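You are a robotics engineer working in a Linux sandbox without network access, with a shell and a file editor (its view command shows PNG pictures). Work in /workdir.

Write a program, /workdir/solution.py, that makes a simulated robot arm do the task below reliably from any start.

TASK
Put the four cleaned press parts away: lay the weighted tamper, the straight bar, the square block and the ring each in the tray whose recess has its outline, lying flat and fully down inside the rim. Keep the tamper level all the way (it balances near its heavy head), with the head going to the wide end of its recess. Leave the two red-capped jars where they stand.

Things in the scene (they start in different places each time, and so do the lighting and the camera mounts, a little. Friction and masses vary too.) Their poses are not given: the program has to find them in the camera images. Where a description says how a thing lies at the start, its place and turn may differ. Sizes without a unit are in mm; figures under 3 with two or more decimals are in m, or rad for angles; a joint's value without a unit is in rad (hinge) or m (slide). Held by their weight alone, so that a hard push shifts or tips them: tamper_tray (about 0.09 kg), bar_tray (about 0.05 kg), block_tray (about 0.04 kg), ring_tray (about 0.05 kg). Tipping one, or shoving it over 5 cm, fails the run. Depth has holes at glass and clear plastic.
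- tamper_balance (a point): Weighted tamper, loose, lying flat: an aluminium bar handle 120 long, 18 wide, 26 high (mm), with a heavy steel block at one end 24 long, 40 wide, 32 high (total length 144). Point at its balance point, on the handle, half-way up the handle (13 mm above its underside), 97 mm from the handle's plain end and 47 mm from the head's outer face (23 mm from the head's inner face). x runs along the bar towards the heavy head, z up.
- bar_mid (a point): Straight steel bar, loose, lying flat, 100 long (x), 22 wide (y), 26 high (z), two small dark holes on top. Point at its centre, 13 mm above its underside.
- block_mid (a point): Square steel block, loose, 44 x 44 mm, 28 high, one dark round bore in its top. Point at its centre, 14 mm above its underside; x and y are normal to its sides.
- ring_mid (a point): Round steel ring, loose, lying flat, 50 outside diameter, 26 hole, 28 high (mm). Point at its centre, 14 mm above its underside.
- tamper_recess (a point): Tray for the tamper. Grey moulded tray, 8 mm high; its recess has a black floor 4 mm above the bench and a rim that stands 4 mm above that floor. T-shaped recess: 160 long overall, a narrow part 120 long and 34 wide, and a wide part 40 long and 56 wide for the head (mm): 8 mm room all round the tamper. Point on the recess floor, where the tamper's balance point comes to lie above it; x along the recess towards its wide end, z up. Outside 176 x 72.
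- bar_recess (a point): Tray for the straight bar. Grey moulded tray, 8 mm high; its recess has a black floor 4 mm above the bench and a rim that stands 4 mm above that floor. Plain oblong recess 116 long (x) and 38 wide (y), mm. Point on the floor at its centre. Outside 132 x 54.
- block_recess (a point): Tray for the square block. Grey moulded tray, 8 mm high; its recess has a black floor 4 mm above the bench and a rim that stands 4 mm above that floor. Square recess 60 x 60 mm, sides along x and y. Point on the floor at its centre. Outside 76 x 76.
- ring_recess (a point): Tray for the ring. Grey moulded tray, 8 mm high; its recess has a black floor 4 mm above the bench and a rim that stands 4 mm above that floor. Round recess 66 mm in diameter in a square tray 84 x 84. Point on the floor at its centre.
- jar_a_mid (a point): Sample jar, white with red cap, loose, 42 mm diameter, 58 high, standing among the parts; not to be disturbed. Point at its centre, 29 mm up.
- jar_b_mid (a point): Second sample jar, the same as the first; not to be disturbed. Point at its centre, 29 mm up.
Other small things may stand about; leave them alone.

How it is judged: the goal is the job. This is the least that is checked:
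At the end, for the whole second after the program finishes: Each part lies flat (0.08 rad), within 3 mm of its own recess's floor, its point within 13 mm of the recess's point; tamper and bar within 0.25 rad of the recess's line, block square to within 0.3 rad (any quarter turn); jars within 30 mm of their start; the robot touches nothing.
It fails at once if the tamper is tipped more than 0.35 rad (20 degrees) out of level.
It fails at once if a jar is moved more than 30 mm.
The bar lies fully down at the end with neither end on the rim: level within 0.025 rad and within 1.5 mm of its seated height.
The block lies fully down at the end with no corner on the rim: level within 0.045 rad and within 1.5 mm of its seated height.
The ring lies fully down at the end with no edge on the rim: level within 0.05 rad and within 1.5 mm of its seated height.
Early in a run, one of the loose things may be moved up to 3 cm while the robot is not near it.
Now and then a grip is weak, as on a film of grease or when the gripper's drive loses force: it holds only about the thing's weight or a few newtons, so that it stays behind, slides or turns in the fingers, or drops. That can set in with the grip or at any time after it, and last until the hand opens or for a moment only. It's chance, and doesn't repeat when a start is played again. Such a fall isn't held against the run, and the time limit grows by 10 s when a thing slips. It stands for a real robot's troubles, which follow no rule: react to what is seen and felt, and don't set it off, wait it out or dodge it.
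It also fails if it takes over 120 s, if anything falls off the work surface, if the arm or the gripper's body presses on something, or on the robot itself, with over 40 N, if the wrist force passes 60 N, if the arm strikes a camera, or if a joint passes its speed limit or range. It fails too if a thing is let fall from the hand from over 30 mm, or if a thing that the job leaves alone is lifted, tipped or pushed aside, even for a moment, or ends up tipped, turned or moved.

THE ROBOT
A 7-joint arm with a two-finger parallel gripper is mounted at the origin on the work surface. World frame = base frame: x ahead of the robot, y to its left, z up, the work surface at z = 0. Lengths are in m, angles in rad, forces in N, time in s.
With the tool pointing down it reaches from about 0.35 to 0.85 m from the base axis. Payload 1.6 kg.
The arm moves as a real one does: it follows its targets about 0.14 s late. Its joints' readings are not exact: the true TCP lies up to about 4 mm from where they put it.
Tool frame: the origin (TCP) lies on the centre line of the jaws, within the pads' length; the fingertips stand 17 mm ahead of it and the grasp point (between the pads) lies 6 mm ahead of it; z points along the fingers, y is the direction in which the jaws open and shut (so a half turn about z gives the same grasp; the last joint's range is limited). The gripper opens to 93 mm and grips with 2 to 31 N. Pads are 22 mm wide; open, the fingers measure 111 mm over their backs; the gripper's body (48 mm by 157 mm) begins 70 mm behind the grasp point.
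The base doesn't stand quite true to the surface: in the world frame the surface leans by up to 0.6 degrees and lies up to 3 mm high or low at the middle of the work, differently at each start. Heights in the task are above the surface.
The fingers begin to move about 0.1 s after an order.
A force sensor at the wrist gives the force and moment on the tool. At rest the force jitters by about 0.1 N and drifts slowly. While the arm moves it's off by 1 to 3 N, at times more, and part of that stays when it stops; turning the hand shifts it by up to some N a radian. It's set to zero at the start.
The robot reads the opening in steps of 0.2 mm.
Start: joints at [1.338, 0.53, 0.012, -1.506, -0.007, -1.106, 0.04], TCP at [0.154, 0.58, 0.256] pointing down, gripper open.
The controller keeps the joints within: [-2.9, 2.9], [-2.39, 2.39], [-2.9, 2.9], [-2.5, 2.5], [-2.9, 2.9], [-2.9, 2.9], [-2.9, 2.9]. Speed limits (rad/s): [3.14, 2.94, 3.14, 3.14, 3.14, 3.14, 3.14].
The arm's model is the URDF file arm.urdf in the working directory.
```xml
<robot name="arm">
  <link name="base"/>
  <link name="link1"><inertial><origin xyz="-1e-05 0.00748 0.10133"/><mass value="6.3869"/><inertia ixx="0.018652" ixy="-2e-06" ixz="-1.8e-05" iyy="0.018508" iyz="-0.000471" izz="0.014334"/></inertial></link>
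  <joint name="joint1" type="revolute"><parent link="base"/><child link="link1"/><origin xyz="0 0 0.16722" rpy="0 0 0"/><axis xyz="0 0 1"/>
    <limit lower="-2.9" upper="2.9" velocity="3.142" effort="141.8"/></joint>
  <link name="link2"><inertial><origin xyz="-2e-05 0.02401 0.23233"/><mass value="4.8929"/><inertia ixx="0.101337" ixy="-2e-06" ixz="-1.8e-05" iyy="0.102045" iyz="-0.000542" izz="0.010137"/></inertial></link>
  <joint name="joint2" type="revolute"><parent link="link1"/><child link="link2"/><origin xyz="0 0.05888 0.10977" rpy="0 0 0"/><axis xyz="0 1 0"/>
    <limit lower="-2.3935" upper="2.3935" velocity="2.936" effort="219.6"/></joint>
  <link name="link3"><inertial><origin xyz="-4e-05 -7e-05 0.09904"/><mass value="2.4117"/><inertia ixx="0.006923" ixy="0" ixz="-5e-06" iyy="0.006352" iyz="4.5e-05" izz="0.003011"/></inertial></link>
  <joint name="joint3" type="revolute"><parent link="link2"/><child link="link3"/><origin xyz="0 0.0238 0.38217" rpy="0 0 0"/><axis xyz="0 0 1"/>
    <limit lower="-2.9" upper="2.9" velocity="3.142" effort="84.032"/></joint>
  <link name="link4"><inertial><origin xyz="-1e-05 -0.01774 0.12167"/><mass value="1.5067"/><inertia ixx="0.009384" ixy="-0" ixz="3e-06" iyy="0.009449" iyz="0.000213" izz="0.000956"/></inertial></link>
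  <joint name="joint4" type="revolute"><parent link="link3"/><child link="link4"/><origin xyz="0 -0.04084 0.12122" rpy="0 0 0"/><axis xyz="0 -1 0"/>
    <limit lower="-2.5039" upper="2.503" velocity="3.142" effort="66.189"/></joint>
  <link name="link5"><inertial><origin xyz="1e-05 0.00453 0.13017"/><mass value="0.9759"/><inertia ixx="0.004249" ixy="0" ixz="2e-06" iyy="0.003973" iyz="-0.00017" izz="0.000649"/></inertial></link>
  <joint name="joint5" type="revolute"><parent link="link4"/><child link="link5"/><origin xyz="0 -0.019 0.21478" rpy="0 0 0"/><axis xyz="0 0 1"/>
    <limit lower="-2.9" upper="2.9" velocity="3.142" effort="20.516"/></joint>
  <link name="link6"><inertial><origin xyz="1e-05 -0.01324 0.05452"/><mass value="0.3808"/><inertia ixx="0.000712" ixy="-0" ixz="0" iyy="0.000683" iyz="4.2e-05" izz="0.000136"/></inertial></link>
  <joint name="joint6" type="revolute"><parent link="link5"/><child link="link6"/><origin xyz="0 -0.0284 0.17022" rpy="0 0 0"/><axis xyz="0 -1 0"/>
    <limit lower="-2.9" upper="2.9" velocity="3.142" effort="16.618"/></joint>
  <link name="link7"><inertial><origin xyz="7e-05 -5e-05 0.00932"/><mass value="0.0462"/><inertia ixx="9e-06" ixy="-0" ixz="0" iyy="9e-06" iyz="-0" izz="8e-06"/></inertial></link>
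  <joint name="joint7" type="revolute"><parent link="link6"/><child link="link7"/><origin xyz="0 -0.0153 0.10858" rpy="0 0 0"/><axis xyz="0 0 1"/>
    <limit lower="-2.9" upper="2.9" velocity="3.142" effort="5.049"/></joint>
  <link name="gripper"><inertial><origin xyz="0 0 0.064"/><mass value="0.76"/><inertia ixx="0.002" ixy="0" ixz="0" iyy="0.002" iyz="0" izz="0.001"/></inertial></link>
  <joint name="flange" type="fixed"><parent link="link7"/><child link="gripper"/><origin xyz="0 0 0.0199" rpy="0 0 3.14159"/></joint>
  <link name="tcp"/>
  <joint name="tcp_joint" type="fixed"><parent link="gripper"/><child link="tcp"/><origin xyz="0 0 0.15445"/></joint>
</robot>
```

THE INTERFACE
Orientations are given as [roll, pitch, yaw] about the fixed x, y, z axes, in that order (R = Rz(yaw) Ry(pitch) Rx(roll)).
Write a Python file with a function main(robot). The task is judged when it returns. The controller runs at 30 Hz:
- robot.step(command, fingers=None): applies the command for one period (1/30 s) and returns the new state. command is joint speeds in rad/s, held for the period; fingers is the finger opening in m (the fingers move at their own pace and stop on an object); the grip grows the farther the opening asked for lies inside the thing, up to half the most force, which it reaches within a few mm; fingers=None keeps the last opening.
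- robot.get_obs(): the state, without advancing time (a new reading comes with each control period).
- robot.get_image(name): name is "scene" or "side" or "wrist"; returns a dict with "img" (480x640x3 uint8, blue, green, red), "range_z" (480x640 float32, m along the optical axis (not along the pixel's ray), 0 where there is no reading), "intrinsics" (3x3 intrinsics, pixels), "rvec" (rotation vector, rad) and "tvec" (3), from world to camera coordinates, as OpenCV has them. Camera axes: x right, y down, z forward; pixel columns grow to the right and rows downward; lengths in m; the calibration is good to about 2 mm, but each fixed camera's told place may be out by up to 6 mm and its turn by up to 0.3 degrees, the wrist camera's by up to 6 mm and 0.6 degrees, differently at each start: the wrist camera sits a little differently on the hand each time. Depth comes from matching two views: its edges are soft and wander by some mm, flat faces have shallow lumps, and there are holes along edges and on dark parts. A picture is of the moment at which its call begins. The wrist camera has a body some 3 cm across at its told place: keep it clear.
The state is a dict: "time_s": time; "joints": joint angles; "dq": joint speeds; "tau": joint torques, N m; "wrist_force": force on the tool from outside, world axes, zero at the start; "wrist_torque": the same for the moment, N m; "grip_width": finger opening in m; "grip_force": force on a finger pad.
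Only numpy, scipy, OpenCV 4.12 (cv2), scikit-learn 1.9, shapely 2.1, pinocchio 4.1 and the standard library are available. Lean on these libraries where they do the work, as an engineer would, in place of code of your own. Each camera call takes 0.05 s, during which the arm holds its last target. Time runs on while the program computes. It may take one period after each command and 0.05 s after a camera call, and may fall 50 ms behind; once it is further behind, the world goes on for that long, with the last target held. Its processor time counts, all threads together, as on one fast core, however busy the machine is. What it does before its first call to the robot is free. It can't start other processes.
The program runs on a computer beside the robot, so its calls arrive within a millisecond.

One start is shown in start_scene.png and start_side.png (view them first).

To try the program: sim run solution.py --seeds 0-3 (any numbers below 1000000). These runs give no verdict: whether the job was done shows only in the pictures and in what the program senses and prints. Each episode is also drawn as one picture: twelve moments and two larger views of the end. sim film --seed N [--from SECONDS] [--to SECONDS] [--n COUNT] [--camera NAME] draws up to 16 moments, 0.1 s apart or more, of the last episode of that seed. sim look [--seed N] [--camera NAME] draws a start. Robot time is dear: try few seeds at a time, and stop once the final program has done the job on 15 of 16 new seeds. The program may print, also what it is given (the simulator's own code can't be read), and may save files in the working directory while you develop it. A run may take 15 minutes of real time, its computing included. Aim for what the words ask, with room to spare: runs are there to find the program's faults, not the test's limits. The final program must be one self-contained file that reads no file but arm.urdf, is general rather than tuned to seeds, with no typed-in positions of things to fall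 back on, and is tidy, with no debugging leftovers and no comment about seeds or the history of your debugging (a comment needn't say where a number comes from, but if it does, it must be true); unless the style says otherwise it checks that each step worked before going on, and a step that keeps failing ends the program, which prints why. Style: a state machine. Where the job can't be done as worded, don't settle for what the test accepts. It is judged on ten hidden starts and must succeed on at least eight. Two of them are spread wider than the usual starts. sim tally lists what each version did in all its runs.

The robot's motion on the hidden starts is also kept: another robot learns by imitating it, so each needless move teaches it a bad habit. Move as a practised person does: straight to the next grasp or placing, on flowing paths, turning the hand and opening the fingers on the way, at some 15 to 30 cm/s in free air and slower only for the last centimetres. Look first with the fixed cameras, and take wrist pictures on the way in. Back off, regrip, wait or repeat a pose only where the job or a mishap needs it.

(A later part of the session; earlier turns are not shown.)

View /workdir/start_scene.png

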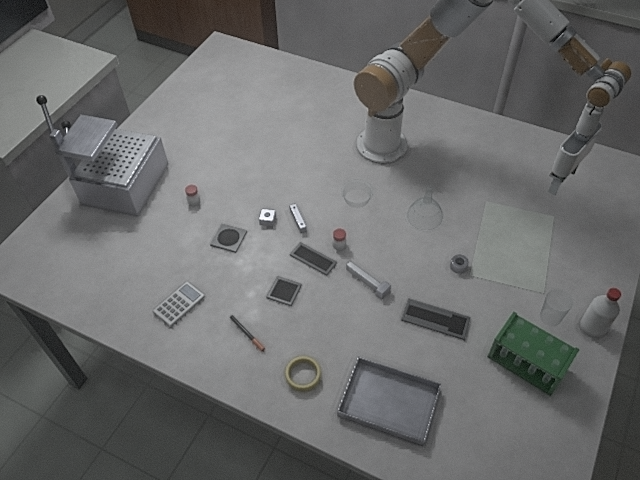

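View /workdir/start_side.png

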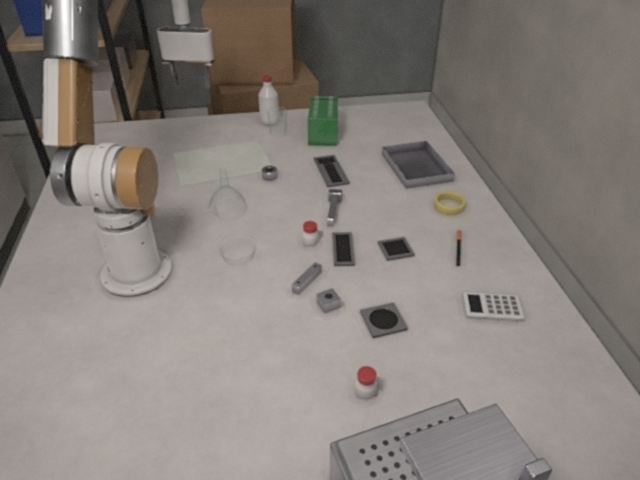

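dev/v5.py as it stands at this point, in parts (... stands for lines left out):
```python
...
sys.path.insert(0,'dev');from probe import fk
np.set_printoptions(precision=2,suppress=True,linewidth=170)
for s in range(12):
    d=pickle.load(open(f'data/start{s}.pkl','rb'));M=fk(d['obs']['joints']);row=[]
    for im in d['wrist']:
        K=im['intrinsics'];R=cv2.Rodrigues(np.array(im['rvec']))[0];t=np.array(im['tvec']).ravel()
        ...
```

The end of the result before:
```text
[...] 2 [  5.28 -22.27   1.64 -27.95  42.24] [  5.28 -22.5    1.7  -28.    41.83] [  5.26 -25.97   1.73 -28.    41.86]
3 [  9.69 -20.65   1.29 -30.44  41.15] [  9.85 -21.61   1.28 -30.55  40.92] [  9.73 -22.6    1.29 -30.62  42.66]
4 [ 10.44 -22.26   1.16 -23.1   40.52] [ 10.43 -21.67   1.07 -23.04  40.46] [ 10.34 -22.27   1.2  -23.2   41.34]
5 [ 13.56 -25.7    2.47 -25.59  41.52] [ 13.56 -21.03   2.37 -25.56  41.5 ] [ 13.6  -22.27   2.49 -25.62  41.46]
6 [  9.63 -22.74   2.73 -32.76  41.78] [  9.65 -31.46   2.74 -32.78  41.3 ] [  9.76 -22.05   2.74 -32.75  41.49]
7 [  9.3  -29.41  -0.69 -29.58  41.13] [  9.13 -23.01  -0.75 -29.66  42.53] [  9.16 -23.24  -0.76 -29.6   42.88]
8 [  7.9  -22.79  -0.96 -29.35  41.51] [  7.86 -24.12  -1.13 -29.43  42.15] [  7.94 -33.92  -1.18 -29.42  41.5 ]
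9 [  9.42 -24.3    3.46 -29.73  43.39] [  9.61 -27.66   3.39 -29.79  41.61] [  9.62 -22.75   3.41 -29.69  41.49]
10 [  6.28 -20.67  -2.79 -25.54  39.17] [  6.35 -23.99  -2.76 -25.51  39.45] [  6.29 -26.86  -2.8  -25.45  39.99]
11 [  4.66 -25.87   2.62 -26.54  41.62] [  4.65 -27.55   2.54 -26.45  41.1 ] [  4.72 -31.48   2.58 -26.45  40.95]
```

```bash
cd /workdir; cat > solution.py <<'E'
"""Lay the tamper, the bar, the block and the ring in their trays.

The fixed cameras give a rough map of the bench. Wrist pictures taken on the way
give the exact pose of each part, of the part in the hand and of its tray. The
state machine in Job does the work and checks every step.

Things have poses (x, y, yaw). The hand always points down; its pose is
(x, y, z, yaw) of the point between the fingertips. Units: m, rad, s, N.
"""
import itertools
from collections import deque, namedtuple

import cv2
import numpy as np
import pinocchio as pin
import shapely
from scipy import ndimage, optimize

PERIOD = 1 / 30
PICTURE_TIME = 0.05

# Hand
TIP_AHEAD = 0.017           # fingertips ahead of the TCP
PAD_FRONT = 0.0095          # tool x of the finger face that the wrist camera sees
PAD_TOP = -0.028            # tool z of the step at the pads' upper end
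FINGER_WIDTH = 0.022
FINGER_THICKNESS = 0.010
BODY = ((-0.025, -0.085, 0.025, 0.085), 0.075)      # footprint, height over the tips
CAMERA = ((0.058, -0.008, 0.100, 0.034), 0.130)
WRIST_RANGE = 2.7           # hand yaw either side of the arm's direction
JOINT_SPEED = 2.3

# Motion
TRAVEL_SPEED, TRAVEL_BRAKING = 0.27, 0.6
LIFT_SPEED, LIFT_BRAKING, LOWER_BRAKING = 0.19, 0.7, 0.35
ACCELERATION = 0.9
TURN_RADIUS = 0.2           # a radian of hand turn counts as this much travel
ARRIVED = 0.003
LOOK_HEIGHT = 0.085         # fingertips over the bench on the way to a part
CARRY_HEIGHT = 0.040        # part's underside over a clear bench

# Job
FLOOR, RIM = 0.004, 0.008   # tray heights over the bench
GRIP_HEIGHT = 0.008         # fingertips over the part's underside
FIRM_GRIP = 10.0
MAX_TRIES = 5

# Top-down maps are indexed [x, y]
CELL, FINE_CELL = 0.002, 0.001
MAP_ORIGIN, MAP_SIZE = np.array([0.05, -0.75]), (440, 750)


class JobFailed(Exception):
    """The job cannot be finished; the message says why."""


# ---------------------------------------------------------------- geometry

def rotation(yaw):
    c, s = np.cos(yaw), np.sin(yaw)
    return np.array([[c, -s], [s, c]])


def to_world(pose, points):
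    return np.asarray(points) @ rotation(pose[-1]).T + pose[:2]


def to_local(pose, points):
    return (np.asarray(points) - pose[:2]) @ rotation(pose[-1])


def wrap(angle, period):
    return (angle + period / 2) % period - period / 2


def square_grid(half_count, cell):
    axis = np.arange(-half_count, half_count + 1) * cell
    return np.stack(np.meshgrid(axis, axis, indexing="ij"), -1)


def box_distance(box, points):
    dx = np.maximum(np.maximum(box[0] - points[:, 0], points[:, 0] - box[2]), 0)
    dy = np.maximum(np.maximum(box[1] - points[:, 1], points[:, 1] - box[3]), 0)
    return np.sqrt(dx * dx + dy * dy)


def fit_plane(xy, z, tolerances):
    """(a, b, c) of z = a x + b y + c, leaving out outliers in ever tighter passes."""
    terms = np.c_[xy, np.ones(len(z))]
    plane = np.array([0, 0, np.median(z)])
    for tolerance in tolerances:
        near = np.abs(z - terms @ plane) < tolerance
        if near.sum() >= 10:
            plane = np.linalg.lstsq(terms[near], z[near], rcond=None)[0]
    return plane


def grow(mask, size):
    return cv2.dilate(mask.astype(np.uint8), np.ones((size, size), np.uint8)) > 0


class Outline:
    """A flat shape, to be found in evidence maps (+1 shape, -1 not shape, 0 unseen)."""

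    BAND = 0.007    # width of the strip round the shape that should be empty

    def __init__(self, polygon, symmetry, is_round=False):
        self.polygon, self.symmetry, self.is_round = polygon, symmetry, is_round
        self.edge = shapely.get_coordinates(polygon.exterior.segmentize(0.004))
        self.half = int((np.linalg.norm(self.edge, axis=1).max() + self.BAND) / CELL) + 1
        points = shapely.points(square_grid(2 * self.half + 20, FINE_CELL))
        self.field = shapely.distance(polygon.boundary, points)
        self.field[shapely.contains(polygon, points)] *= -1
        grid = square_grid(self.half, CELL)
        self.interior = grid[self.distance(np.zeros(3), grid) < -0.003]
        self.yaws = np.zeros(1) if is_round else np.arange(0, symmetry - 0.01, np.pi / 32)
        self.kernels = []
        for yaw in self.yaws:
            distance = self.distance(np.array([0, 0, yaw]), grid)
            inside, band = distance <= 0, (distance > 0) & (distance < self.BAND)
            kernel = 0.65 * inside / inside.sum() - 0.35 * band / band.sum()
            self.kernels.append(kernel.astype(np.float32))

    def distance(self, pose, points):
        """Signed distance of points from the edge; true up to 25 mm outside."""
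        index = to_local(pose, points) / FINE_CELL + len(self.field) // 2
        return ndimage.map_coordinates(self.field, np.moveaxis(index, -1, 0), order=1, mode="nearest")

    def match(self, evidence, origin, yaw=0.0, turn=np.pi):
        """Best (score, pose) on the map's grid with a yaw within `turn` of `yaw`."""
        best = (-np.inf, None)
        for candidate, kernel in zip(self.yaws, self.kernels):
            if self.is_round or abs(wrap(candidate - yaw, self.symmetry)) <= turn:
                _, score, _, at = cv2.minMaxLoc(cv2.matchTemplate(evidence, kernel, cv2.TM_CCORR))
                if score > best[0]:
                    best = (score, np.r_[origin + (np.array(at[::-1]) + self.half) * CELL, candidate])
        return best

    def refine(self, pose, edge_points):
        """The pose that fits the edge points, or None if they do not pin it down."""
        for gate in (0.005, 0.0025):
            points = edge_points[np.abs(self.distance(pose, edge_points)) < gate]
            if len(points) < 40:
                return None
            fit = optimize.least_squares(
                lambda p: self.distance(p, points) / FINE_CELL + 0.5, pose,
                x_scale=[0.001, 0.001, 0.02], ftol=1e-3, max_nfev=8)
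            pose = np.r_[fit.x[:2], 0.0] if self.is_round else fit.x
        normals = fit.jac[:, :2] * FINE_CELL
        return pose if np.linalg.eigvalsh(normals.T @ normals)[0] > 8 else None


class Thing:
    """A tray or a part, with what is known of where it lies."""

    def __init__(self, name, outline, height):
        self.name, self.outline, self.height = name, outline, height
        self.pose = None
        self.bench = 0.0        # world z of the bench under it
        self.raised = 0.0       # its underside over the bench
        self.tilt = 0.0
        self.confirmed = False  # by the wrist camera


class Part(Thing):
    def __init__(self, name, outline, height, width, tray_bounds, grip_shifts=(0.0,)):
        super().__init__(name, outline, height)
        self.width, self.grip_shifts = width, grip_shifts
        self.recess = shapely.Polygon(outline.polygon.exterior).buffer(0.008, join_style="mitre")
        rim = shapely.box(*tray_bounds).difference(self.recess)
        symmetry = np.pi / 2 if outline.is_round else outline.symmetry
        self.tray = Thing(name + " tray", Outline(rim, symmetry), RIM)
        self.tray_floor = Outline(self.recess, symmetry, outline.is_round)
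        self.astray = False     # it left the hand and has not been seen since
        self.done = False
        self.mishaps = []

    def room(self):
        """Least gap between the part and its recess's wall; negative over the rim."""
        edge = shapely.points(to_local(self.tray.pose, to_world(self.pose, self.outline.edge)))
        gaps = shapely.distance(self.recess.exterior, edge)
        return np.where(shapely.contains(self.recess, edge), gaps, -gaps).min()

    def is_seated(self):
        return self.room() > -0.001 and abs(self.raised - FLOOR) < 0.002 and self.tilt < 0.05


def make_parts():
    box, centre = shapely.box, shapely.Point(0, 0)
    tamper = box(-0.097, -0.009, 0.023, 0.009).union(box(0.023, -0.020, 0.047, 0.020))
    bar = box(-0.050, -0.011, 0.050, 0.011)
    block = box(-0.022, -0.022, 0.022, 0.022)
    ring = centre.buffer(0.025).difference(centre.buffer(0.013))
    return [
        Part("tamper", Outline(tamper, 2 * np.pi), 0.026, 0.018, (-0.113, -0.036, 0.063, 0.036)),
        Part("bar", Outline(bar, np.pi), 0.026, 0.022, (-0.066, -0.027, 0.066, 0.027),
             grip_shifts=(0.0, -0.015, 0.015)),
        Part("block", Outline(block, np.pi / 2), 0.028, 0.044, (-0.038, -0.038, 0.038, 0.038)),
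        Part("ring", Outline(ring, np.pi / 12, True), 0.028, 0.050, (-0.042, -0.042, 0.042, 0.042)),
    ]


# ---------------------------------------------------------------- perception

class View:
    """Pictures from one camera pose, with depth turned into height over the bench."""

    def __init__(self, pictures, tolerances, shift=0.0):
        first = pictures[0]
        self.image = first["img"]
        self.axes = cv2.Rodrigues(np.asarray(first["rvec"], float))[0]
        self.centre = shift - self.axes.T @ np.ravel(first["tvec"])
        self.to_pixel = np.asarray(first["intrinsics"]) @ self.axes
        self.to_ray = np.linalg.inv(self.to_pixel)
        readings = sum((p["range_z"] > 0).astype(np.float32) for p in pictures)
        self.depth = cv2.medianBlur(sum(p["range_z"] for p in pictures) / np.maximum(readings, 1), 3)
        self.depth[self.depth <= 0] = np.nan

        points = self.points(8)
        points = points[np.abs(points[:, 2]) < 0.035]
        if len(points) < 100:
            raise JobFailed("a camera does not see the bench")
        self.plane = fit_plane(points[:, :2], points[:, 2], tolerances)
        normal = np.r_[-self.plane[:2], 1]
        a, b, c = (normal @ self.to_ray).astype(np.float32)
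        rows, columns = (np.arange(n, dtype=np.float32) for n in self.depth.shape)
        self.height = (self.depth * (a * columns + (b * rows + c)[:, None])
                       + np.float32(normal @ self.centre - self.plane[2]))

    def points(self, stride, keep=True):
        """World points of every stride-th pixel that has a reading."""
        rows, columns = np.nonzero((np.isfinite(self.depth) & keep)[::stride, ::stride])
        rows, columns = rows * stride, columns * stride
        rays = np.c_[columns, rows, np.ones(len(rows))] @ self.to_ray.T
        return self.centre + rays * self.depth[rows, columns, None]

    def bench(self, xy):
        return xy @ self.plane[:2] + self.plane[2]

    def top_down(self, image, origin, size, cell, level):
        """The image as it falls on a map `level` over the bench; NaN out of view."""
        corner = np.r_[origin, self.bench(origin) + level] - self.centre
        along_x, along_y = cell * np.c_[np.eye(2), self.plane[:2]]
        homography = self.to_pixel @ np.c_[along_y, along_x, corner]
        return cv2.warpPerspective(image, homography, size[::-1], borderValue=np.nan,
                                   flags=cv2.INTER_LINEAR | cv2.WARP_INVERSE_MAP)

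    def height_behind(self, xy, level):
        """Height of what is seen along the rays through these points; NaN if nothing."""
        pixels = (np.c_[xy, self.bench(xy) + level] - self.centre) @ self.to_pixel.T
        pixels = pixels[:, 1::-1] / np.maximum(pixels[:, 2:], 1e-6)
        return ndimage.map_coordinates(self.height, pixels.T, order=0, cval=np.nan)


class Survey:
    """Top-down maps of the whole bench from the two fixed cameras."""

    def __init__(self, robot):
        self.views = [View([robot.get_image(name) for _ in range(count)], (0.02, 0.01, 0.007))
                      for name, count in (("scene", 3), ("side", 2))]
        self._register()
        self.dark = np.mean([self._darkness(view) for view in self.views], axis=0)
        height = np.fmin(*[self._map(view, view.height, 0.016) for view in self.views])
        self.raised = np.nan_to_num(np.clip((height - 0.014) / 0.007, -1, 1))
        self.raised[grow(height > 0.043, 11)] = -1

    @staticmethod
    def _map(view, image, level):
        return view.top_down(image, MAP_ORIGIN, MAP_SIZE, CELL, level)

    def _darkness(self, view):
        """Evidence of black tray floor, judged against the bench around it."""
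        shade = self._map(view, view.image.max(axis=2).astype(np.float32), (FLOOR + RIM) / 2)
        coarse = np.nan_to_num(shade[::5, ::5], nan=np.nanmedian(shade[::5, ::5]))
        bench = cv2.resize(cv2.medianBlur(coarse.astype(np.uint8), 25), MAP_SIZE[::-1])
        return np.nan_to_num(np.clip((0.42 - shade / np.maximum(bench, 1)) / 0.1, -1, 1))

    def _register(self):
        """Split the cameras' disagreement on where the dark things lie."""
        first, second = (np.maximum(self._darkness(view), 0)[150:-50, 125:-125] for view in self.views)
        slack = 16
        scores = cv2.matchTemplate(first, second[slack:-slack, slack:-slack], cv2.TM_CCORR)
        gap = (np.array(cv2.minMaxLoc(scores)[3][::-1]) - slack) * CELL
        self.views[0].centre[:2] -= gap / 2
        self.views[1].centre[:2] += gap / 2

    def skyline(self):
        """Height up to which neither camera sees through each cell; glass counts as solid."""
        heights = [np.nan_to_num(view.height, nan=0.5) for view in self.views]
        levels = np.r_[0.015:0.07:0.01, 0.08:0.23:0.02]
        skyline, solid = np.zeros(MAP_SIZE), True
        for level, above in zip(levels, levels[1:]):
            for view, height in zip(self.views, heights):
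                solid = solid & ~(self._map(view, height, level) < level)
            skyline[solid] = above
        return skyline

    @staticmethod
    def find(evidence, outlines):
        """Give each outline the patch within reach that suits it: a pose or None for each."""
        _, _, stats, centres = cv2.connectedComponentsWithStats((evidence > 0).astype(np.uint8))
        pad = 100
        padded = np.pad(evidence, pad)
        matches = []
        for stat, centre in zip(stats[1:], centres[1:, ::-1]):
            span, area = stat[2:4].max(), stat[cv2.CC_STAT_AREA] * CELL ** 2
            reach = np.linalg.norm(MAP_ORIGIN + centre * CELL)
            if not (0.0008 < area < 0.012 and span * CELL < 0.3 and 0.3 < reach < 0.88):
                continue
            matches.append([])
            for outline in outlines:
                half = max(outline.half + 8, span // 2 + 8)
                x, y = corner = centre.astype(int) - half + pad
                window = padded[x:x + 2 * half + 1, y:y + 2 * half + 1]
                score, pose = outline.match(window, MAP_ORIGIN + (corner - pad) * CELL)
                matches[-1].append((score - 0.15 * abs(np.log(area / outline.polygon.area)), pose))
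        poses = [None] * len(outlines)
        scores = np.array([[score for score, _ in row] for row in matches]).reshape(-1, len(outlines))
        for patch, index in zip(*optimize.linear_sum_assignment(scores, maximize=True)):
            if scores[patch, index] > 0.2:
                poses[index] = matches[patch][index][1]
        return poses


def wrist_camera_error(view, tcp):
    """How far off the wrist camera shows the open finger pads, in the tool frame."""
    points = (view.points(1, view.depth < 0.25) - tcp.translation) @ tcp.rotation
    marks = []
    for side in (-1, 1):
        x, y, z = points[side * points[:, 1] > 0].T
        pad = (z > -0.018) & (z < 0.004)
        if pad.sum() < 100:
            raise JobFailed("the wrist camera does not see the fingers")
        front = np.percentile(x[pad], 90)
        inner = (x < front - 0.003) & (x > front - 0.015)
        face = np.median(y[pad & inner])
        near_step = inner & (np.abs(z - PAD_TOP) < 0.012) & (np.abs(y - face) < 0.005)
        share_above = np.mean(side * (y[near_step] - face) > 0.0014)
        marks.append([front, face, np.quantile(z[near_step], share_above)])
    return np.mean(marks, axis=0) - [PAD_FRONT, 0, PAD_TOP]


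Sighting = namedtuple("Sighting", "pose bench raised tilt")


def locate(view, thing, guess, levels, reach=0.05, turn=0.6):
    """Find a thing's top face in a wrist view, among the surfaces at the given levels.

    Looks within `reach` and `turn` of the guessed pose; returns a Sighting or None.
    """
    outline = thing.outline
    half = 2 * (outline.half + int(reach / CELL))
    origin, size = guess[:2] - half * FINE_CELL, (2 * half + 1, 2 * half + 1)
    top, empty = np.zeros(size, np.float32), np.zeros(size, bool)
    for level in map(float, levels):
        height = view.top_down(view.height, origin, size, FINE_CELL, level)
        np.copyto(top, height, where=(height >= level) & (height < level + 0.004))
        if level < levels[0] + 0.010:
            empty |= height < float(levels[0])
    solid = grow(~grow(top <= 0, 3), 3)
    empty &= ~solid
    evidence = solid.astype(np.float32) - empty

    _, pose = outline.match(cv2.blur(evidence, (3, 3))[::2, ::2], origin, guess[2], turn)
    edge = solid & grow(~solid, 3) & grow(empty, 5)
    pose = outline.refine(pose, origin + np.argwhere(edge) * FINE_CELL)
    if pose is None:
        return None

    index = ((to_world(pose, outline.interior) - origin) / FINE_CELL).T
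    votes = ndimage.map_coordinates(evidence, index, order=0)
    if np.mean(votes > 0) < 0.2 or np.sum(votes < 0) > 0.06 * np.sum(votes > 0):
        return None
    hole = shapely.Polygon(outline.polygon.exterior).area > outline.polygon.area
    if hole and solid[tuple(((pose[:2] - origin) / FINE_CELL).astype(int))]:
        return None
    heights = ndimage.map_coordinates(top, index, order=0)
    face = fit_plane(outline.interior[votes > 0], heights[votes > 0], (0.003, 0.002, 0.0015))
    return Sighting(pose, view.bench(pose[:2]), face[2] - thing.height, np.hypot(*face[:2]))


class Clutter:
    """A height map of whatever stands on the bench, kept fresh by the wrist camera."""

    def __init__(self, skyline):
        self.height = skyline

    def _cells(self, low, high):
        first = np.maximum((low - MAP_ORIGIN) / CELL, 0).astype(int)
        last = np.maximum((high - MAP_ORIGIN) / CELL, 0).astype(int)
        return first + np.argwhere(self.height[first[0]:last[0], first[1]:last[1]] > 0.012)

    def points(self, low, high):
        """(x, y, height) of the occupied cells in a rectangle."""
        cells = self._cells(low, high)
        return np.c_[MAP_ORIGIN + cells * CELL, self.height[tuple(cells.T)]]

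    def erase(self, part, margin):
        cells = self._cells(part.pose[:2] - 0.13, part.pose[:2] + 0.13)
        under = part.outline.distance(part.pose, MAP_ORIGIN + cells * CELL) < margin
        self.height[tuple(cells[under].T)] = 0

    def update(self, view, hand):
        """Lower the cells that the view sees through and enter the surfaces it shows."""
        cells = self._cells(hand[:2] - 0.2, hand[:2] + 0.2)
        while len(cells):
            level = self.height[tuple(cells.T)] - 0.010
            clear = view.height_behind(MAP_ORIGIN + cells * CELL, level) < level
            self.height[tuple(cells[clear].T)] = level[clear]
            cells = cells[clear & (level > 0.012)]
        depth = np.nan_to_num(view.depth)
        smooth = cv2.morphologyEx(depth, cv2.MORPH_GRADIENT, np.ones((5, 5), np.uint8)) < 0.005
        points = view.points(2, smooth & (view.height > 0.014))
        on_hand = (box_distance(BODY[0], to_local(hand, points[:, :2])) < 0.01) & (points[:, 2] > hand[2] - 0.004)
        cells = np.rint((points[:, :2] - MAP_ORIGIN) / CELL).astype(int)
        keep = ~on_hand & np.all((cells >= 0) & (cells < MAP_SIZE), axis=1)
        np.maximum.at(self.height, tuple(cells[keep].T), (points[:, 2] - view.bench(points[:, :2]))[keep])


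# ---------------------------------------------------------------- motion

LEVEL_SCALE = np.array([1, 1, 0, TURN_RADIUS])


def travel(start, goal):
    """Level distance between two hand poses, the turn included."""
    return np.linalg.norm((goal - start) * LEVEL_SCALE)


def braking_speed(distance, braking):
    """The speed from which the hand eases to rest in `distance`."""
    ease = 0.06 * braking
    return np.sqrt(2 * braking * max(distance, 0) + ease ** 2) - ease


class Path:
    """A straight way to a goal that arches over what lies between.

    `shapes` are the (footprint, height over the fingertips) of the hand and its load.
    """

    SPACING = 0.012

    def __init__(self, start, goal, cruise, shapes, obstacles, bench):
        self.goal, self.cruise = goal, max(cruise, start[2])
        length = travel(start, goal)
        shares = np.linspace(0, 1, int(length / self.SPACING) + 2)
        self.to_go = length * (1 - shares)
        self.lowest = np.full(len(shares), -np.inf)
        for i, share in enumerate(shares):
            # The ends have just been seen from close by; in between, things may have moved.
            from_end = length * min(share, 1 - share)
            beside, above = min(0.008 + 0.35 * from_end, 0.045), min(0.006 + 0.3 * from_end, 0.014)
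            points = to_local(start + share * (goal - start), obstacles[:, :2])
            for footprint, height in shapes:
                top = obstacles[box_distance(footprint, points) < beside, 2].max(initial=0)
                self.lowest[i] = max(self.lowest[i], bench + top + above - height)
        self.steepness = max(0.2, (start[2] - self.lowest[-1]) / np.sqrt(length + ARRIVED))

    def limits(self, pose):
        """The height to head for from this pose, and how far the way is free at its height."""
        distance = travel(pose, self.goal)
        if distance < ARRIVED:
            return self.goal[2], distance
        ahead = self.to_go < distance + self.SPACING
        arch = min(self.cruise, self.lowest[-1] + self.steepness * np.sqrt(distance))
        height = max(arch, self.lowest[ahead].max() + 0.006, self.goal[2])
        blocked = self.to_go[ahead & (self.lowest > pose[2])]
        return height, distance - (blocked.max() + self.SPACING if len(blocked) else 0)


class Arm:
    """Steers the downward-pointing hand; its velocity carries over from move to move."""

    FREE_JOINTS = [0, 1, 3, 4, 5, 6]    # the third stays put, which keeps the elbow up

    def __init__(self, robot):
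        self.model = pin.buildModelFromUrdf("arm.urdf")
        self.data = self.model.createData()
        self.frame = self.model.getFrameId("tcp")
        self.robot = robot
        self.state = robot.get_obs()
        self.joints = np.array(self.state["joints"], float)
        self.target = self.pose()
        self.velocity = np.zeros(4)
        self.fingers = None
        self.owed_time = 0.0
        self.forces = deque([0.0], maxlen=14)

    def tcp(self, joints=None):
        joints = np.asarray(self.state["joints"]) if joints is None else joints
        pin.framesForwardKinematics(self.model, self.data, joints)
        return self.data.oMf[self.frame].copy()

    def pose(self):
        """The hand's measured pose."""
        tcp = self.tcp()
        return np.r_[tcp.translation + TIP_AHEAD * tcp.rotation[:, 2],
                     np.arctan2(tcp.rotation[1, 0], tcp.rotation[0, 0])]

    def push(self):
        """The recent rise in upward force on the hand."""
        return self.forces[-1] - np.median(self.forces)

    def follow(self, path):
        self.steer(path.goal, *path.limits(self.target))

    def go_to_height(self, height):
        self.steer(self.target, height, 0.0)

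    def hold(self):
        self.go_to_height(self.target[2])

    def yield_to_contact(self):
        self.target[2], self.velocity[2] = self.pose()[2], 0.0

    def steer(self, goal, height, free):
        """Move for one period towards `goal` and `height`, ready to stop within `free`."""
        dt, self.owed_time = PERIOD + self.owed_time, 0.0
        speed = min(TRAVEL_SPEED, braking_speed(free, TRAVEL_BRAKING))
        change = (goal - self.target) * speed / max(travel(self.target, goal), 1e-9) - self.velocity
        change *= min(1, ACCELERATION * dt / max(np.linalg.norm(change * LEVEL_SCALE), 1e-9))
        rise = height - self.target[2]
        climb = min(LIFT_SPEED, braking_speed(abs(rise), LIFT_BRAKING if rise > 0 else LOWER_BRAKING))
        change[2] = np.clip(np.sign(rise) * climb - self.velocity[2], -ACCELERATION * dt, ACCELERATION * dt)
        self.velocity = self.velocity + change
        self.target = self.target + self.velocity * dt

        command = (self._joints_for(self.target) - self.joints) / PERIOD
        command /= max(1, np.abs(command).max() / JOINT_SPEED)
        self.joints = self.joints + command * PERIOD
        self.state = self.robot.step(command, self.fingers)
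        self.forces.append(self.state["wrist_force"][2])

    def picture(self, step):
        """A wrist picture in passing: the steps before and after make up for its pause."""
        self.owed_time = PICTURE_TIME / 2
        step()
        self.owed_time = PICTURE_TIME / 2
        return self.robot.get_image("wrist")

    def _joints_for(self, pose):
        xy, radius = pose[:2], np.linalg.norm(pose[:2])
        if radius < 0.34:   # swing round the arm's own base
            xy = xy / radius * (0.30 + 0.04 * np.exp((radius - 0.34) / 0.04))
        place, turn = np.r_[xy, pose[2] + TIP_AHEAD], pin.rpy.rpyToMatrix(np.pi, 0, pose[3])
        joints = self.joints.copy()
        for _ in range(3):
            tcp = self.tcp(joints)
            error = np.r_[place - tcp.translation, pin.log3(turn @ tcp.rotation.T)]
            jacobian = pin.computeFrameJacobian(self.model, self.data, joints, self.frame, pin.LOCAL_WORLD_ALIGNED)
            joints[self.FREE_JOINTS] += np.linalg.lstsq(jacobian[:, self.FREE_JOINTS], error, rcond=0.005)[0]
        return np.clip(joints, self.model.lowerPositionLimit + 0.03, self.model.upperPositionLimit - 0.03)


def reachable_yaws(yaw, period, xy):
    """The hand yaws, whole periods from `yaw`, that the last joint allows at a place."""
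    heading = np.arctan2(xy[1], xy[0])
    count = int(np.pi / period) + 1
    offsets = wrap(yaw - heading, period) + period * np.arange(-count, count + 1)
    return heading + offsets[np.abs(offsets) < WRIST_RANGE]


def finger_gap(hand, opening, points):
    """Least distance from the strip that the open fingers sweep to any of the points."""
    return box_distance(jaw_footprint(opening), to_local(hand, points[:, :2])).min(initial=1.0)


def jaw_footprint(opening):
    half = opening / 2 + FINGER_THICKNESS
    return -FINGER_WIDTH / 2, -half, FINGER_WIDTH / 2, half


def hand_gap(hand, opening, obstacles):
    """Least level distance from the lowered hand, body and camera included, to an obstacle."""
    gaps = [finger_gap(hand, opening, obstacles)]
    for footprint, height in (BODY, CAMERA):
        tall = obstacles[obstacles[:, 2] > height, :2]
        gaps.append(box_distance(footprint, to_local(hand, tall)).min(initial=1.0))
    return min(gaps)


# ---------------------------------------------------------------- the job

Grasp = namedtuple("Grasp", "cost hand opening gap")


class Job:
    """The state machine. Each state is a method that returns the next state.

    survey -> choose -> approach -> grip -> carry -> set_down -> release -> inspect -> choose ... finish

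    A mishap leads back to approach, or to search if the part is not where it should be.
    """

    def __init__(self, robot):
        self.parts = make_parts()
        self.robot, self.arm = robot, Arm(robot)
        self.camera_error = np.zeros(3)
        self.clutter = None
        self.bench = 0.0        # world z of the bench where it was last seen
        self.part = self.grasp = self.path = None
        self.in_hand = None     # the held part's pose relative to the hand
        self.hang = 0.0         # its underside below the fingertips

    def run(self):
        state = self.survey
        try:
            while state:
                state = state()
        except JobFailed as reason:
            self.report(f"stopped: {reason}")
            self.withdraw()

    # ---- states

    def survey(self):
        """Calibrate the wrist camera and find everything with the fixed cameras."""
        view = self.wrist_view(self.robot.get_image("wrist"))
        self.camera_error = wrist_camera_error(view, self.arm.tcp())
        survey = Survey(self.robot)
        poses = (survey.find(survey.raised, [part.outline for part in self.parts])
                 + survey.find(survey.dark, [part.tray_floor for part in self.parts]))
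        for thing, pose in zip(self.parts + [part.tray for part in self.parts], poses):
            if pose is None:
                self.part = next(part for part in self.parts if thing in (part, part.tray))
                return self.retry(f"the fixed cameras do not show the {thing.name}", self.survey)
            thing.pose = pose
        self.clutter = Clutter(survey.skyline())
        for part in self.parts:
            self.clutter.erase(part, 0.015)
        return self.choose

    def choose(self):
        """Take the part that starts the shortest round, putting off any that is hemmed in."""
        waiting = [part for part in self.parts if not part.done]
        if not waiting:
            return self.finish

        def empty_travel(order):
            starts = [self.arm.target] + [part.tray.pose for part in order]
            return sum(np.linalg.norm(start[:2] - part.pose[:2]) for start, part in zip(starts, order))

        ranked = list(dict.fromkeys(order[0] for order in sorted(itertools.permutations(waiting), key=empty_travel)))
        self.part = next((part for part in ranked if self.plan_grasp(part).gap > 0.003), ranked[0])
        return self.approach

    def approach(self):
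        """Bring the open fingers down round the part, looking at it on the way."""
        arm, seen, misses = self.arm, False, 0
        looks = [0.11, 0.03]
        self.aim_at_part(seen)
        while looks:
            distance = travel(arm.target, self.path.goal)
            if distance > looks[0] or arm.pose()[2] < self.bench + 0.05:
                arm.follow(self.path)
                if arm.pose()[2] > self.bench + 0.065:
                    arm.fingers = self.grasp.opening
                continue
            looks = [look for look in looks if look < distance - 0.03]
            seen = self.see_loose_part(self.look(lambda: arm.follow(self.path)))
            if not seen and not looks:
                misses += 1
                if misses > 2:
                    return self.retry("it is not where it was expected", self.search)
                looks = [ARRIVED]
            self.aim_at_part(seen and not looks)

        if self.part.raised < -0.0028:
            raise JobFailed(f"the {self.part.name} lies on its side")
        if self.grasp.gap <= 0:
            return self.retry("there is no room for the fingers", self.choose)
        arm.fingers = self.grasp.opening
        for _ in range(round(6 / PERIOD)):
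            arm.follow(self.path)
            if arm.push() > 7:
                arm.yield_to_contact()
                return self.retry("the fingers met something on the way down", self.approach)
            if travel(arm.target, self.path.goal) < ARRIVED and arm.pose()[2] < self.path.goal[2] + 0.004:
                return self.grip
        return self.retry("the hand did not get there", self.approach)

    def grip(self):
        """Close the fingers; they must stop firmly at the part's width."""
        arm, part = self.arm, self.part
        arm.fingers = max(part.width - 0.016, 0.0)
        for _ in range(round(0.7 / PERIOD)):
            before = arm.state["grip_width"]
            arm.follow(self.path)
            width = arm.state["grip_width"]
            if arm.state["grip_force"] > FIRM_GRIP and abs(width - before) < 0.0005 and abs(width - part.width) < 0.003:
                self.clutter.erase(part, 0.008)
                self.note_in_hand()
                self.in_hand[1] = 0.0
                return self.carry
        self.open_fingers(self.grasp.opening)
        return self.retry(f"no firm grip (fingers {width * 1000:.0f} mm apart)", self.approach)

    def carry(self):
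        """Take the part over its recess, looking at both on the way."""
        arm, seen, misses = self.arm, False, 0
        looks = [0.09, 0.02]
        self.aim_at_tray(seen)
        while looks:
            if not self.holding():
                return self.recover
            distance = travel(arm.target, self.path.goal)
            if distance > looks[0] or arm.pose()[2] - self.hang < self.bench + 0.02:
                arm.follow(self.path)
                continue
            looks = [look for look in looks if look < distance - 0.03]
            view = self.look(lambda: arm.follow(self.path))
            self.see_held_part(view)
            seen = self.see_tray(view, self.part.tray) or seen
            if not seen and not looks:
                misses += 1
                if misses > MAX_TRIES:
                    raise JobFailed(f"the wrist camera does not find the {self.part.tray.name}")
                looks = [ARRIVED]
            self.aim_at_tray(seen and not looks)
        return self.set_down

    def set_down(self):
        """Lower the part until the tray bears it; it must be inside the rim."""
        arm, part = self.arm, self.part
        seated = part.tray.bench + FLOOR + self.hang
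        while True:
            arm.follow(self.path)
            if not self.holding():
                return self.recover
            over = arm.pose()[2] - seated
            if arm.push() > (2.5 if over < 0.005 else 8.0) or arm.target[2] < seated - 0.006:
                break
            if arm.target[2] < self.path.goal[2] + 0.001:
                self.path.goal[2] -= 0.006 * PERIOD
        arm.yield_to_contact()
        if abs(over) > 0.0025:
            view = self.look(arm.hold)
            self.see_held_part(view)
            self.see_tray(view, part.tray)
            if part.room() < 0 or part.raised > FLOOR + 0.01:
                return self.retry("it touched down outside the recess", self.carry)
        return self.release

    def release(self):
        if not self.open_fingers(self.part.width + 0.016):
            return self.retry("the fingers did not open", self.release)
        self.part.pose, self.part.raised = self.held_pose(), FLOOR
        return self.inspect

    def inspect(self):
        """While rising, see that the part lies flat on the floor of its recess."""
        arm, part = self.arm, self.part

        def rise():
            arm.go_to_height(self.bench + LOOK_HEIGHT)

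        for height in (0.030, LOOK_HEIGHT - 0.005):
            while arm.target[2] < self.bench + height:
                rise()
            view = self.look(rise)
            self.see_tray(view, part.tray)
            if self.see_part(view, part, reach=0.02) and part.is_seated():
                part.done = True
                self.report(f"{part.name} seated, {part.room() * 1000:.1f} mm from the nearest wall")
                return self.choose
        part.astray = True
        return self.retry("it is not seated in its recess", self.approach)

    def recover(self):
        """The part has left the fingers: go for it where it fell."""
        part = self.part
        part.pose, part.raised, part.astray = self.held_pose(), 0.0, True
        return self.retry("it slipped from the fingers", self.approach)

    def search(self):
        """Lift the hand out of the fixed cameras' way and find the part again."""
        self.withdraw(0.2)
        survey = Survey(self.robot)
        cells = np.argwhere(survey.raised > 0)
        for other in self.parts:
            if other is not self.part:
                taken = other.outline.distance(other.pose, MAP_ORIGIN + cells * CELL) < 0.012
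                survey.raised[tuple(cells[taken].T)] = 0
        pose, = survey.find(survey.raised, [self.part.outline])
        if pose is None:
            return self.retry("the fixed cameras do not show it", self.search)
        self.part.pose, self.part.astray = pose, True
        return self.approach

    def finish(self):
        self.withdraw()
        self.report("all four parts lie in their trays")

    # ---- small actions

    def report(self, text):
        print(f"{self.arm.state['time_s']:5.1f} s  {text}")

    def retry(self, mishap, state):
        """Note a mishap and go on with `state`, unless this part has had too many."""
        self.part.mishaps.append(mishap)
        self.report(f"{self.part.name}: {mishap}")
        if len(self.part.mishaps) >= MAX_TRIES:
            raise JobFailed(f"the {self.part.name} keeps failing: {'; '.join(self.part.mishaps)}")
        return state

    def holding(self):
        return self.arm.state["grip_width"] > self.part.width - 0.006

    def open_fingers(self, opening):
        self.arm.fingers = opening
        for _ in range(round(1 / PERIOD)):
            self.arm.hold()
            if self.arm.state["grip_width"] > opening - 0.012 and self.arm.state["grip_force"] < 1:
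                return True
        return False

    def withdraw(self, height=LOOK_HEIGHT):
        height = max(self.bench + height, self.arm.target[2])
        while abs(self.arm.target[2] - height) > 0.0002 or np.abs(self.arm.velocity).max() > 0.002:
            self.arm.go_to_height(height)

    # ---- looking

    def wrist_view(self, picture):
        return View([picture], (0.005, 0.002, 0.001), -self.arm.tcp().rotation @ self.camera_error)

    def look(self, step):
        view, hand = self.wrist_view(self.arm.picture(step)), self.arm.pose()
        self.bench = view.bench(hand[:2])
        self.clutter.update(view, hand)
        return view

    @staticmethod
    def accept(thing, sighting):
        if sighting:
            thing.pose, thing.bench, thing.raised, thing.tilt = sighting
            thing.confirmed = True
        return sighting is not None

    def see_tray(self, view, tray):
        return self.accept(tray, locate(view, tray, tray.pose, [(FLOOR + RIM) / 2], turn=0.8))

    def see_part(self, view, part, reach=0.05):
        if part.astray:
            sighting = locate(view, part, part.pose, np.arange(0.019, 0.056, 0.003), 0.09, np.pi)
        else:
            sighting = locate(view, part, part.pose, np.arange(0.019, 0.039, 0.003), reach,
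                              0.6 if part.confirmed else np.pi)
        if sighting:
            part.astray = False
        return self.accept(part, sighting)

    def see_loose_part(self, view):
        """Find the part to be picked up, and whatever its fall may have shifted."""
        part = self.part
        if part.astray:
            for other in self.parts:
                if np.linalg.norm(other.tray.pose[:2] - part.pose[:2]) < 0.17:
                    if self.see_tray(view, other.tray) and other.done and self.see_part(view, other):
                        other.done = other.is_seated()
        if self.see_part(view, part):
            return True
        # From afar the block and the ring look alike.
        block, ring = self.parts[2:]
        twin = {block: ring, ring: block}.get(part)
        if twin is None or part.confirmed or twin.confirmed:
            return False
        part.pose, twin.pose = twin.pose, part.pose
        if self.see_part(view, twin):
            self.part = twin
            return True
        part.pose, twin.pose = twin.pose, part.pose
        return False

    def see_held_part(self, view):
        part = self.part
        part.pose = self.held_pose()
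        top = self.arm.pose()[2] - self.bench - GRIP_HEIGHT + part.height
        levels = top + np.arange(-0.016, 0.012, 0.003)
        if self.accept(part, locate(view, part, part.pose, levels[levels > RIM + 0.004], 0.016, 0.15)):
            self.note_in_hand()
        self.clutter.erase(part, 0.008)

    def note_in_hand(self):
        hand, part = self.arm.pose(), self.part
        turn = 0.0 if part.outline.is_round else wrap(part.pose[2] - hand[3], 2 * np.pi)
        self.in_hand = np.r_[to_local(hand, part.pose[:2]), turn]
        self.hang = hand[2] - part.bench - part.raised

    def held_pose(self):
        hand = self.arm.pose()
        return np.r_[to_world(hand, self.in_hand[:2]), hand[3] + self.in_hand[2]]

    # ---- planning

    def obstacles(self, start, goal, things):
        """(x, y, height) of the clutter round a stretch of the bench and of the given things."""
        ends = np.array([start[:2], goal[:2]])
        return np.vstack([self.clutter.points(ends.min(0) - 0.15, ends.max(0) + 0.15), self.edges(things)])

    @staticmethod
    def edges(things):
        return np.vstack([np.insert(to_world(thing.pose, thing.outline.edge), 2, thing.raised + thing.height, axis=1)
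                          for thing in things])

    def plan_path(self, goal, cruise, shapes, parts):
        start = self.arm.target
        obstacles = self.obstacles(start, goal, parts + [part.tray for part in self.parts])
        obstacles = obstacles[::len(obstacles) // 2000 + 1]
        self.path = Path(start, goal, cruise, shapes + [BODY, CAMERA], obstacles, self.bench)

    def plan_grasp(self, part):
        """The grasp with room for the fingers that needs the least turning of the hand."""
        others = [other for other in self.parts if other is not part]
        obstacles = self.obstacles(part.pose, part.pose, others)
        obstacles = obstacles[part.outline.distance(part.pose, obstacles[:, :2]) > (0.005 if part.confirmed else 0.02)]
        present, symmetry = self.arm.target[3], part.outline.symmetry
        part_yaw, tray_yaw = (present, present) if part.outline.is_round else (part.pose[2], part.tray.pose[2])
        options = []
        for yaw in reachable_yaws(part_yaw, min(symmetry, np.pi), part.pose):
            placings = reachable_yaws(yaw + tray_yaw - part_yaw, symmetry, part.tray.pose)
            turning = abs(yaw - present) + np.abs(placings - yaw).min(initial=100)
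            options += [(turning + 40 * abs(shift) + 30 * (0.022 - spare), yaw, shift, part.width + spare)
                        for shift in part.grip_shifts for spare in (0.022, 0.014, 0.008)]
        best = None
        for cost, yaw, shift, opening in sorted(options):
            if best and cost >= best.cost:
                break
            hand = np.r_[to_world(part.pose, [shift, 0]), part.bench + part.raised + GRIP_HEIGHT, yaw]
            gap = hand_gap(hand, opening, obstacles)
            cost += 300 * max(0.008 - gap, 0) + 10 * (gap <= 0)
            if best is None or cost < best.cost:
                best = Grasp(cost, hand, opening, gap)
        if finger_gap(best.hand, best.opening, self.edges([other.tray for other in self.parts])) < 0.015:
            best.hand[2] = max(best.hand[2], part.bench + RIM + 0.003)
        return best

    def aim_at_part(self, descend):
        self.grasp = self.plan_grasp(self.part)
        goal, cruise = self.grasp.hand.copy(), self.bench + LOOK_HEIGHT
        if not descend:
            goal[2] = cruise - 0.015
        jaws = jaw_footprint(max(self.grasp.opening, self.arm.state["grip_width"]))
        self.plan_path(goal, cruise, [(jaws, 0.0)], self.parts)

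    def aim_at_tray(self, descend):
        part, tray = self.part, self.part.tray
        others = [other for other in self.parts if other is not part]
        obstacles = self.obstacles(tray.pose, tray.pose, others)
        present, cruise = self.arm.target[3], self.bench + CARRY_HEIGHT + self.hang
        height = tray.bench + FLOOR + self.hang - 0.0005 if descend else cruise
        aligned = present if part.outline.is_round else tray.pose[2] - self.in_hand[2]
        goals = [np.r_[tray.pose[:2] - rotation(yaw) @ self.in_hand[:2], height, yaw]
                 for yaw in reachable_yaws(aligned, part.outline.symmetry, tray.pose)]
        if not goals:
            raise JobFailed(f"the wrist cannot turn the {part.name} into line with its tray")
        goal = min(goals, key=lambda hand: abs(hand[3] - present)
                   + 300 * max(0.005 - hand_gap(hand, part.width + 0.016, obstacles), 0))
        load = to_world(self.in_hand, part.outline.edge)
        shapes = [(jaw_footprint(part.width), 0.0), ((*load.min(0), *load.max(0)), -self.hang)]
        self.plan_path(goal, cruise, shapes, others)


def main(robot):
    cv2.setNumThreads(1)
    Job(robot).run()
E
cat > dev/t1.py <<'E'
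import os;os.environ['OPENBLAS_NUM_THREADS']='1'
import pickle,numpy as np,cv2,sys,time
sys.path.insert(0,'.');import solution as S
np.set_printoptions(precision=3,suppress=True,linewidth=170);cv2.setNumThreads(1)
class R:
    def __init__(s,d):s.d=d;s.i=0
    def get_image(s,n):s.i+=1;return s.d[n][s.i%len(s.d[n])]
parts=S.make_parts();out=[]
lsa=S.optimize.linear_sum_assignment
def spy(sc,maximize):
    r,c=lsa(sc,maximize=True);o=np.argsort(c);rest=np.delete(sc,r,0);print('   ',sc[r,c][o],'swap',sc[r[o][2],3].round(2),sc[r[o][3],2].round(2),'clutter',rest.max(0) if len(rest) else None);return r,c
S.optimize.linear_sum_assignment=spy
for s in range(12):
    d=pickle.load(open(f'data/start{s}.pkl','rb'));t=time.time();sv=S.Survey(R(d));t1=time.time()
    a=sv.find(sv.raised,[p.outline for p in parts]);b=sv.find(sv.dark,[p.tray_floor for p in parts]);t2=time.time();sk=sv.skyline()
    print(s,np.array([t1-t,t2-t1,time.time()-t2]))
    im=np.dstack([(sv.dark+1)*127,(sv.raised+1)*100,sk*1500]).clip(0,255).astype('u1')
    for i,(o,p) in enumerate(zip([p.outline for p in parts]+[p.tray_floor for p in parts],a+b)):
        if p is not None:cv2.polylines(im,[np.rint((S.to_world(p,o.edge)-S.MAP_ORIGIN)/S.CELL)[:,::-1].astype('i4')],True,(255,255,255))
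    out.append(im)
cv2.imwrite('pics/a.png',np.vstack([np.hstack(out[i:i+3]) for i in range(0,12,3)]))
log,ims=pickle.load(open('data/probe.pkl','rb'))
sv=S.Survey(R(pickle.load(open(f'data/start9.pkl','rb'))));a=sv.find(sv.raised,[p.outline for p in parts]);b=sv.find(sv.dark,[p.tray_floor for p in parts])
for th,g in zip(parts+[p.tray for p in parts],a+b):
    print(th.name,g*1e3)
    for k,(o,im) in enumerate(ims):
        t=time.time();v=S.View([im],(.005,.002,.001));t1=time.time()
        r=S.locate(v,th,g,[.006] if 'tray' in th.name else np.arange(.019,.039,.003),turn=.8 if 'tray' in th.name else 4)
        if r:print('  ',k,r.pose*1e3,np.array(r[1:])*1e3,np.array([t1-t,time.time()-t1]))
E
python3 dev/t1.py
```

View /workdir/pics/a.png

```text
    [0.672 0.687 0.623 0.421] swap 0.32 0.53 clutter [0.254 0.43  0.586 0.307]
    [0.605 0.641 0.508 0.57 ] swap 0.45 0.48 clutter None
0 [0.407 3.715 0.378]
    [0.541 0.629 0.675 0.479] swap 0.42 0.64 clutter [0.326 0.434 0.526 0.23 ]
    [0.881 0.851 0.856 0.884] swap 0.74 0.74 clutter [-0.297 -0.133 -0.026  0.005]
1 [0.231 2.512 0.347]
    [0.654 0.6   0.697 0.446] swap 0.44 0.63 clutter [0.347 0.505 0.527 0.271]
    [0.824 0.855 0.78  0.906] swap 0.69 0.76 clutter [0.048 0.124 0.188 0.183]
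2 [0.22  2.258 0.274]
    [0.493 0.607 0.742 0.379] swap 0.48 0.43 clutter [0.289 0.424 0.482 0.231]
    [0.767 0.818 0.759 0.827] swap 0.7 0.71 clutter None
3 [0.219 1.843 0.313]
    [0.639 0.651 0.723 0.472] swap 0.46 0.56 clutter [0.315 0.443 0.579 0.305]
    [0.551 0.599 0.592 0.551] swap 0.52 0.46 clutter None
4 [0.224 1.839 0.254]
    [0.635 0.633 0.584 0.459] swap 0.3 0.51 clutter [0.329 0.432 0.493 0.257]
    [0.831 0.893 0.882 0.887] swap 0.74 0.74 clutter [-0.172 -0.107  0.019  0.004]
5 [0.284 3.152 0.333]
    [0.632 0.758 0.641 0.452] swap 0.36 0.52 clutter [0.277 0.441 0.49  0.265]
    [0.637 0.785 0.744 0.911] swap 0.62 0.75 clutter [-0.275 -0.101  0.015  0.049]
6 [0.222 2.532 0.28 ]
    [0.595 0.682 0.763 0.518] swap 0.48 0.62 clutter [0.33  0.505 0.522 0.235]
    [0.449 0.526 0.523 0.555] swap 0.42 0.46 clutter None
7 [0.221 1.957 0.266]
    [0.728 0.495 0.696 0.336] swap 0.36 0.61 clutter [0.395 0.482 0.514 0.319]
    [0.458 0.508 0.443 0.486] swap 0.37 0.41 clutter None
8 [0.261 2.212 0.194]
    [0.623 0.556 0.694 0.562] swap 0.43 0.61 clutter [0.287 0.487 0.439 0.2  ]
    [0.59  0.563 0.47  0.507] swap 0.39 0.42 clutter None
9 [0.168 2.468 0.275]
    [0.636 0.747 0.68  0.492] swap 0.4 0.51 clutter [0.315 0.514 0.518 0.242]
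Traceback (most recent call last):
  File "/workdir/dev/t1.py", line 15, in <module>
    a=sv.find(sv.raised,[p.outline for p in parts]);b=sv.find(sv.dark,[p.tray_floor for p in parts]);t2=time.time();sk=sv.skyline()
                                                      ~~~~~~~^^^^^^^^^^^^^^^^^^^^^^^^^^^^^^^^^^^^^^^
  File "/workdir/solution.py", line 319, in find
    for patch, index in zip(*optimize.linear_sum_assignment(scores, maximize=True)):
                             ~~~~~~~~~~~~~~~~~~~~~~~~~~~~~~^^^^^^^^^^^^^^^^^^^^^^^
  File "/workdir/dev/t1.py", line 11, in spy
    r,c=lsa(sc,maximize=True);o=np.argsort(c);rest=np.delete(sc,r,0);print('   ',sc[r,c][o],'swap',sc[r[o][2],3].round(2),sc[r[o][3],2].round(2),'clutter',rest.max(0) if len(rest) else None);return r,c
                                                                                                      ~~~~^^^
IndexError: index 2 is out of bounds for axis 0 with size 1
```

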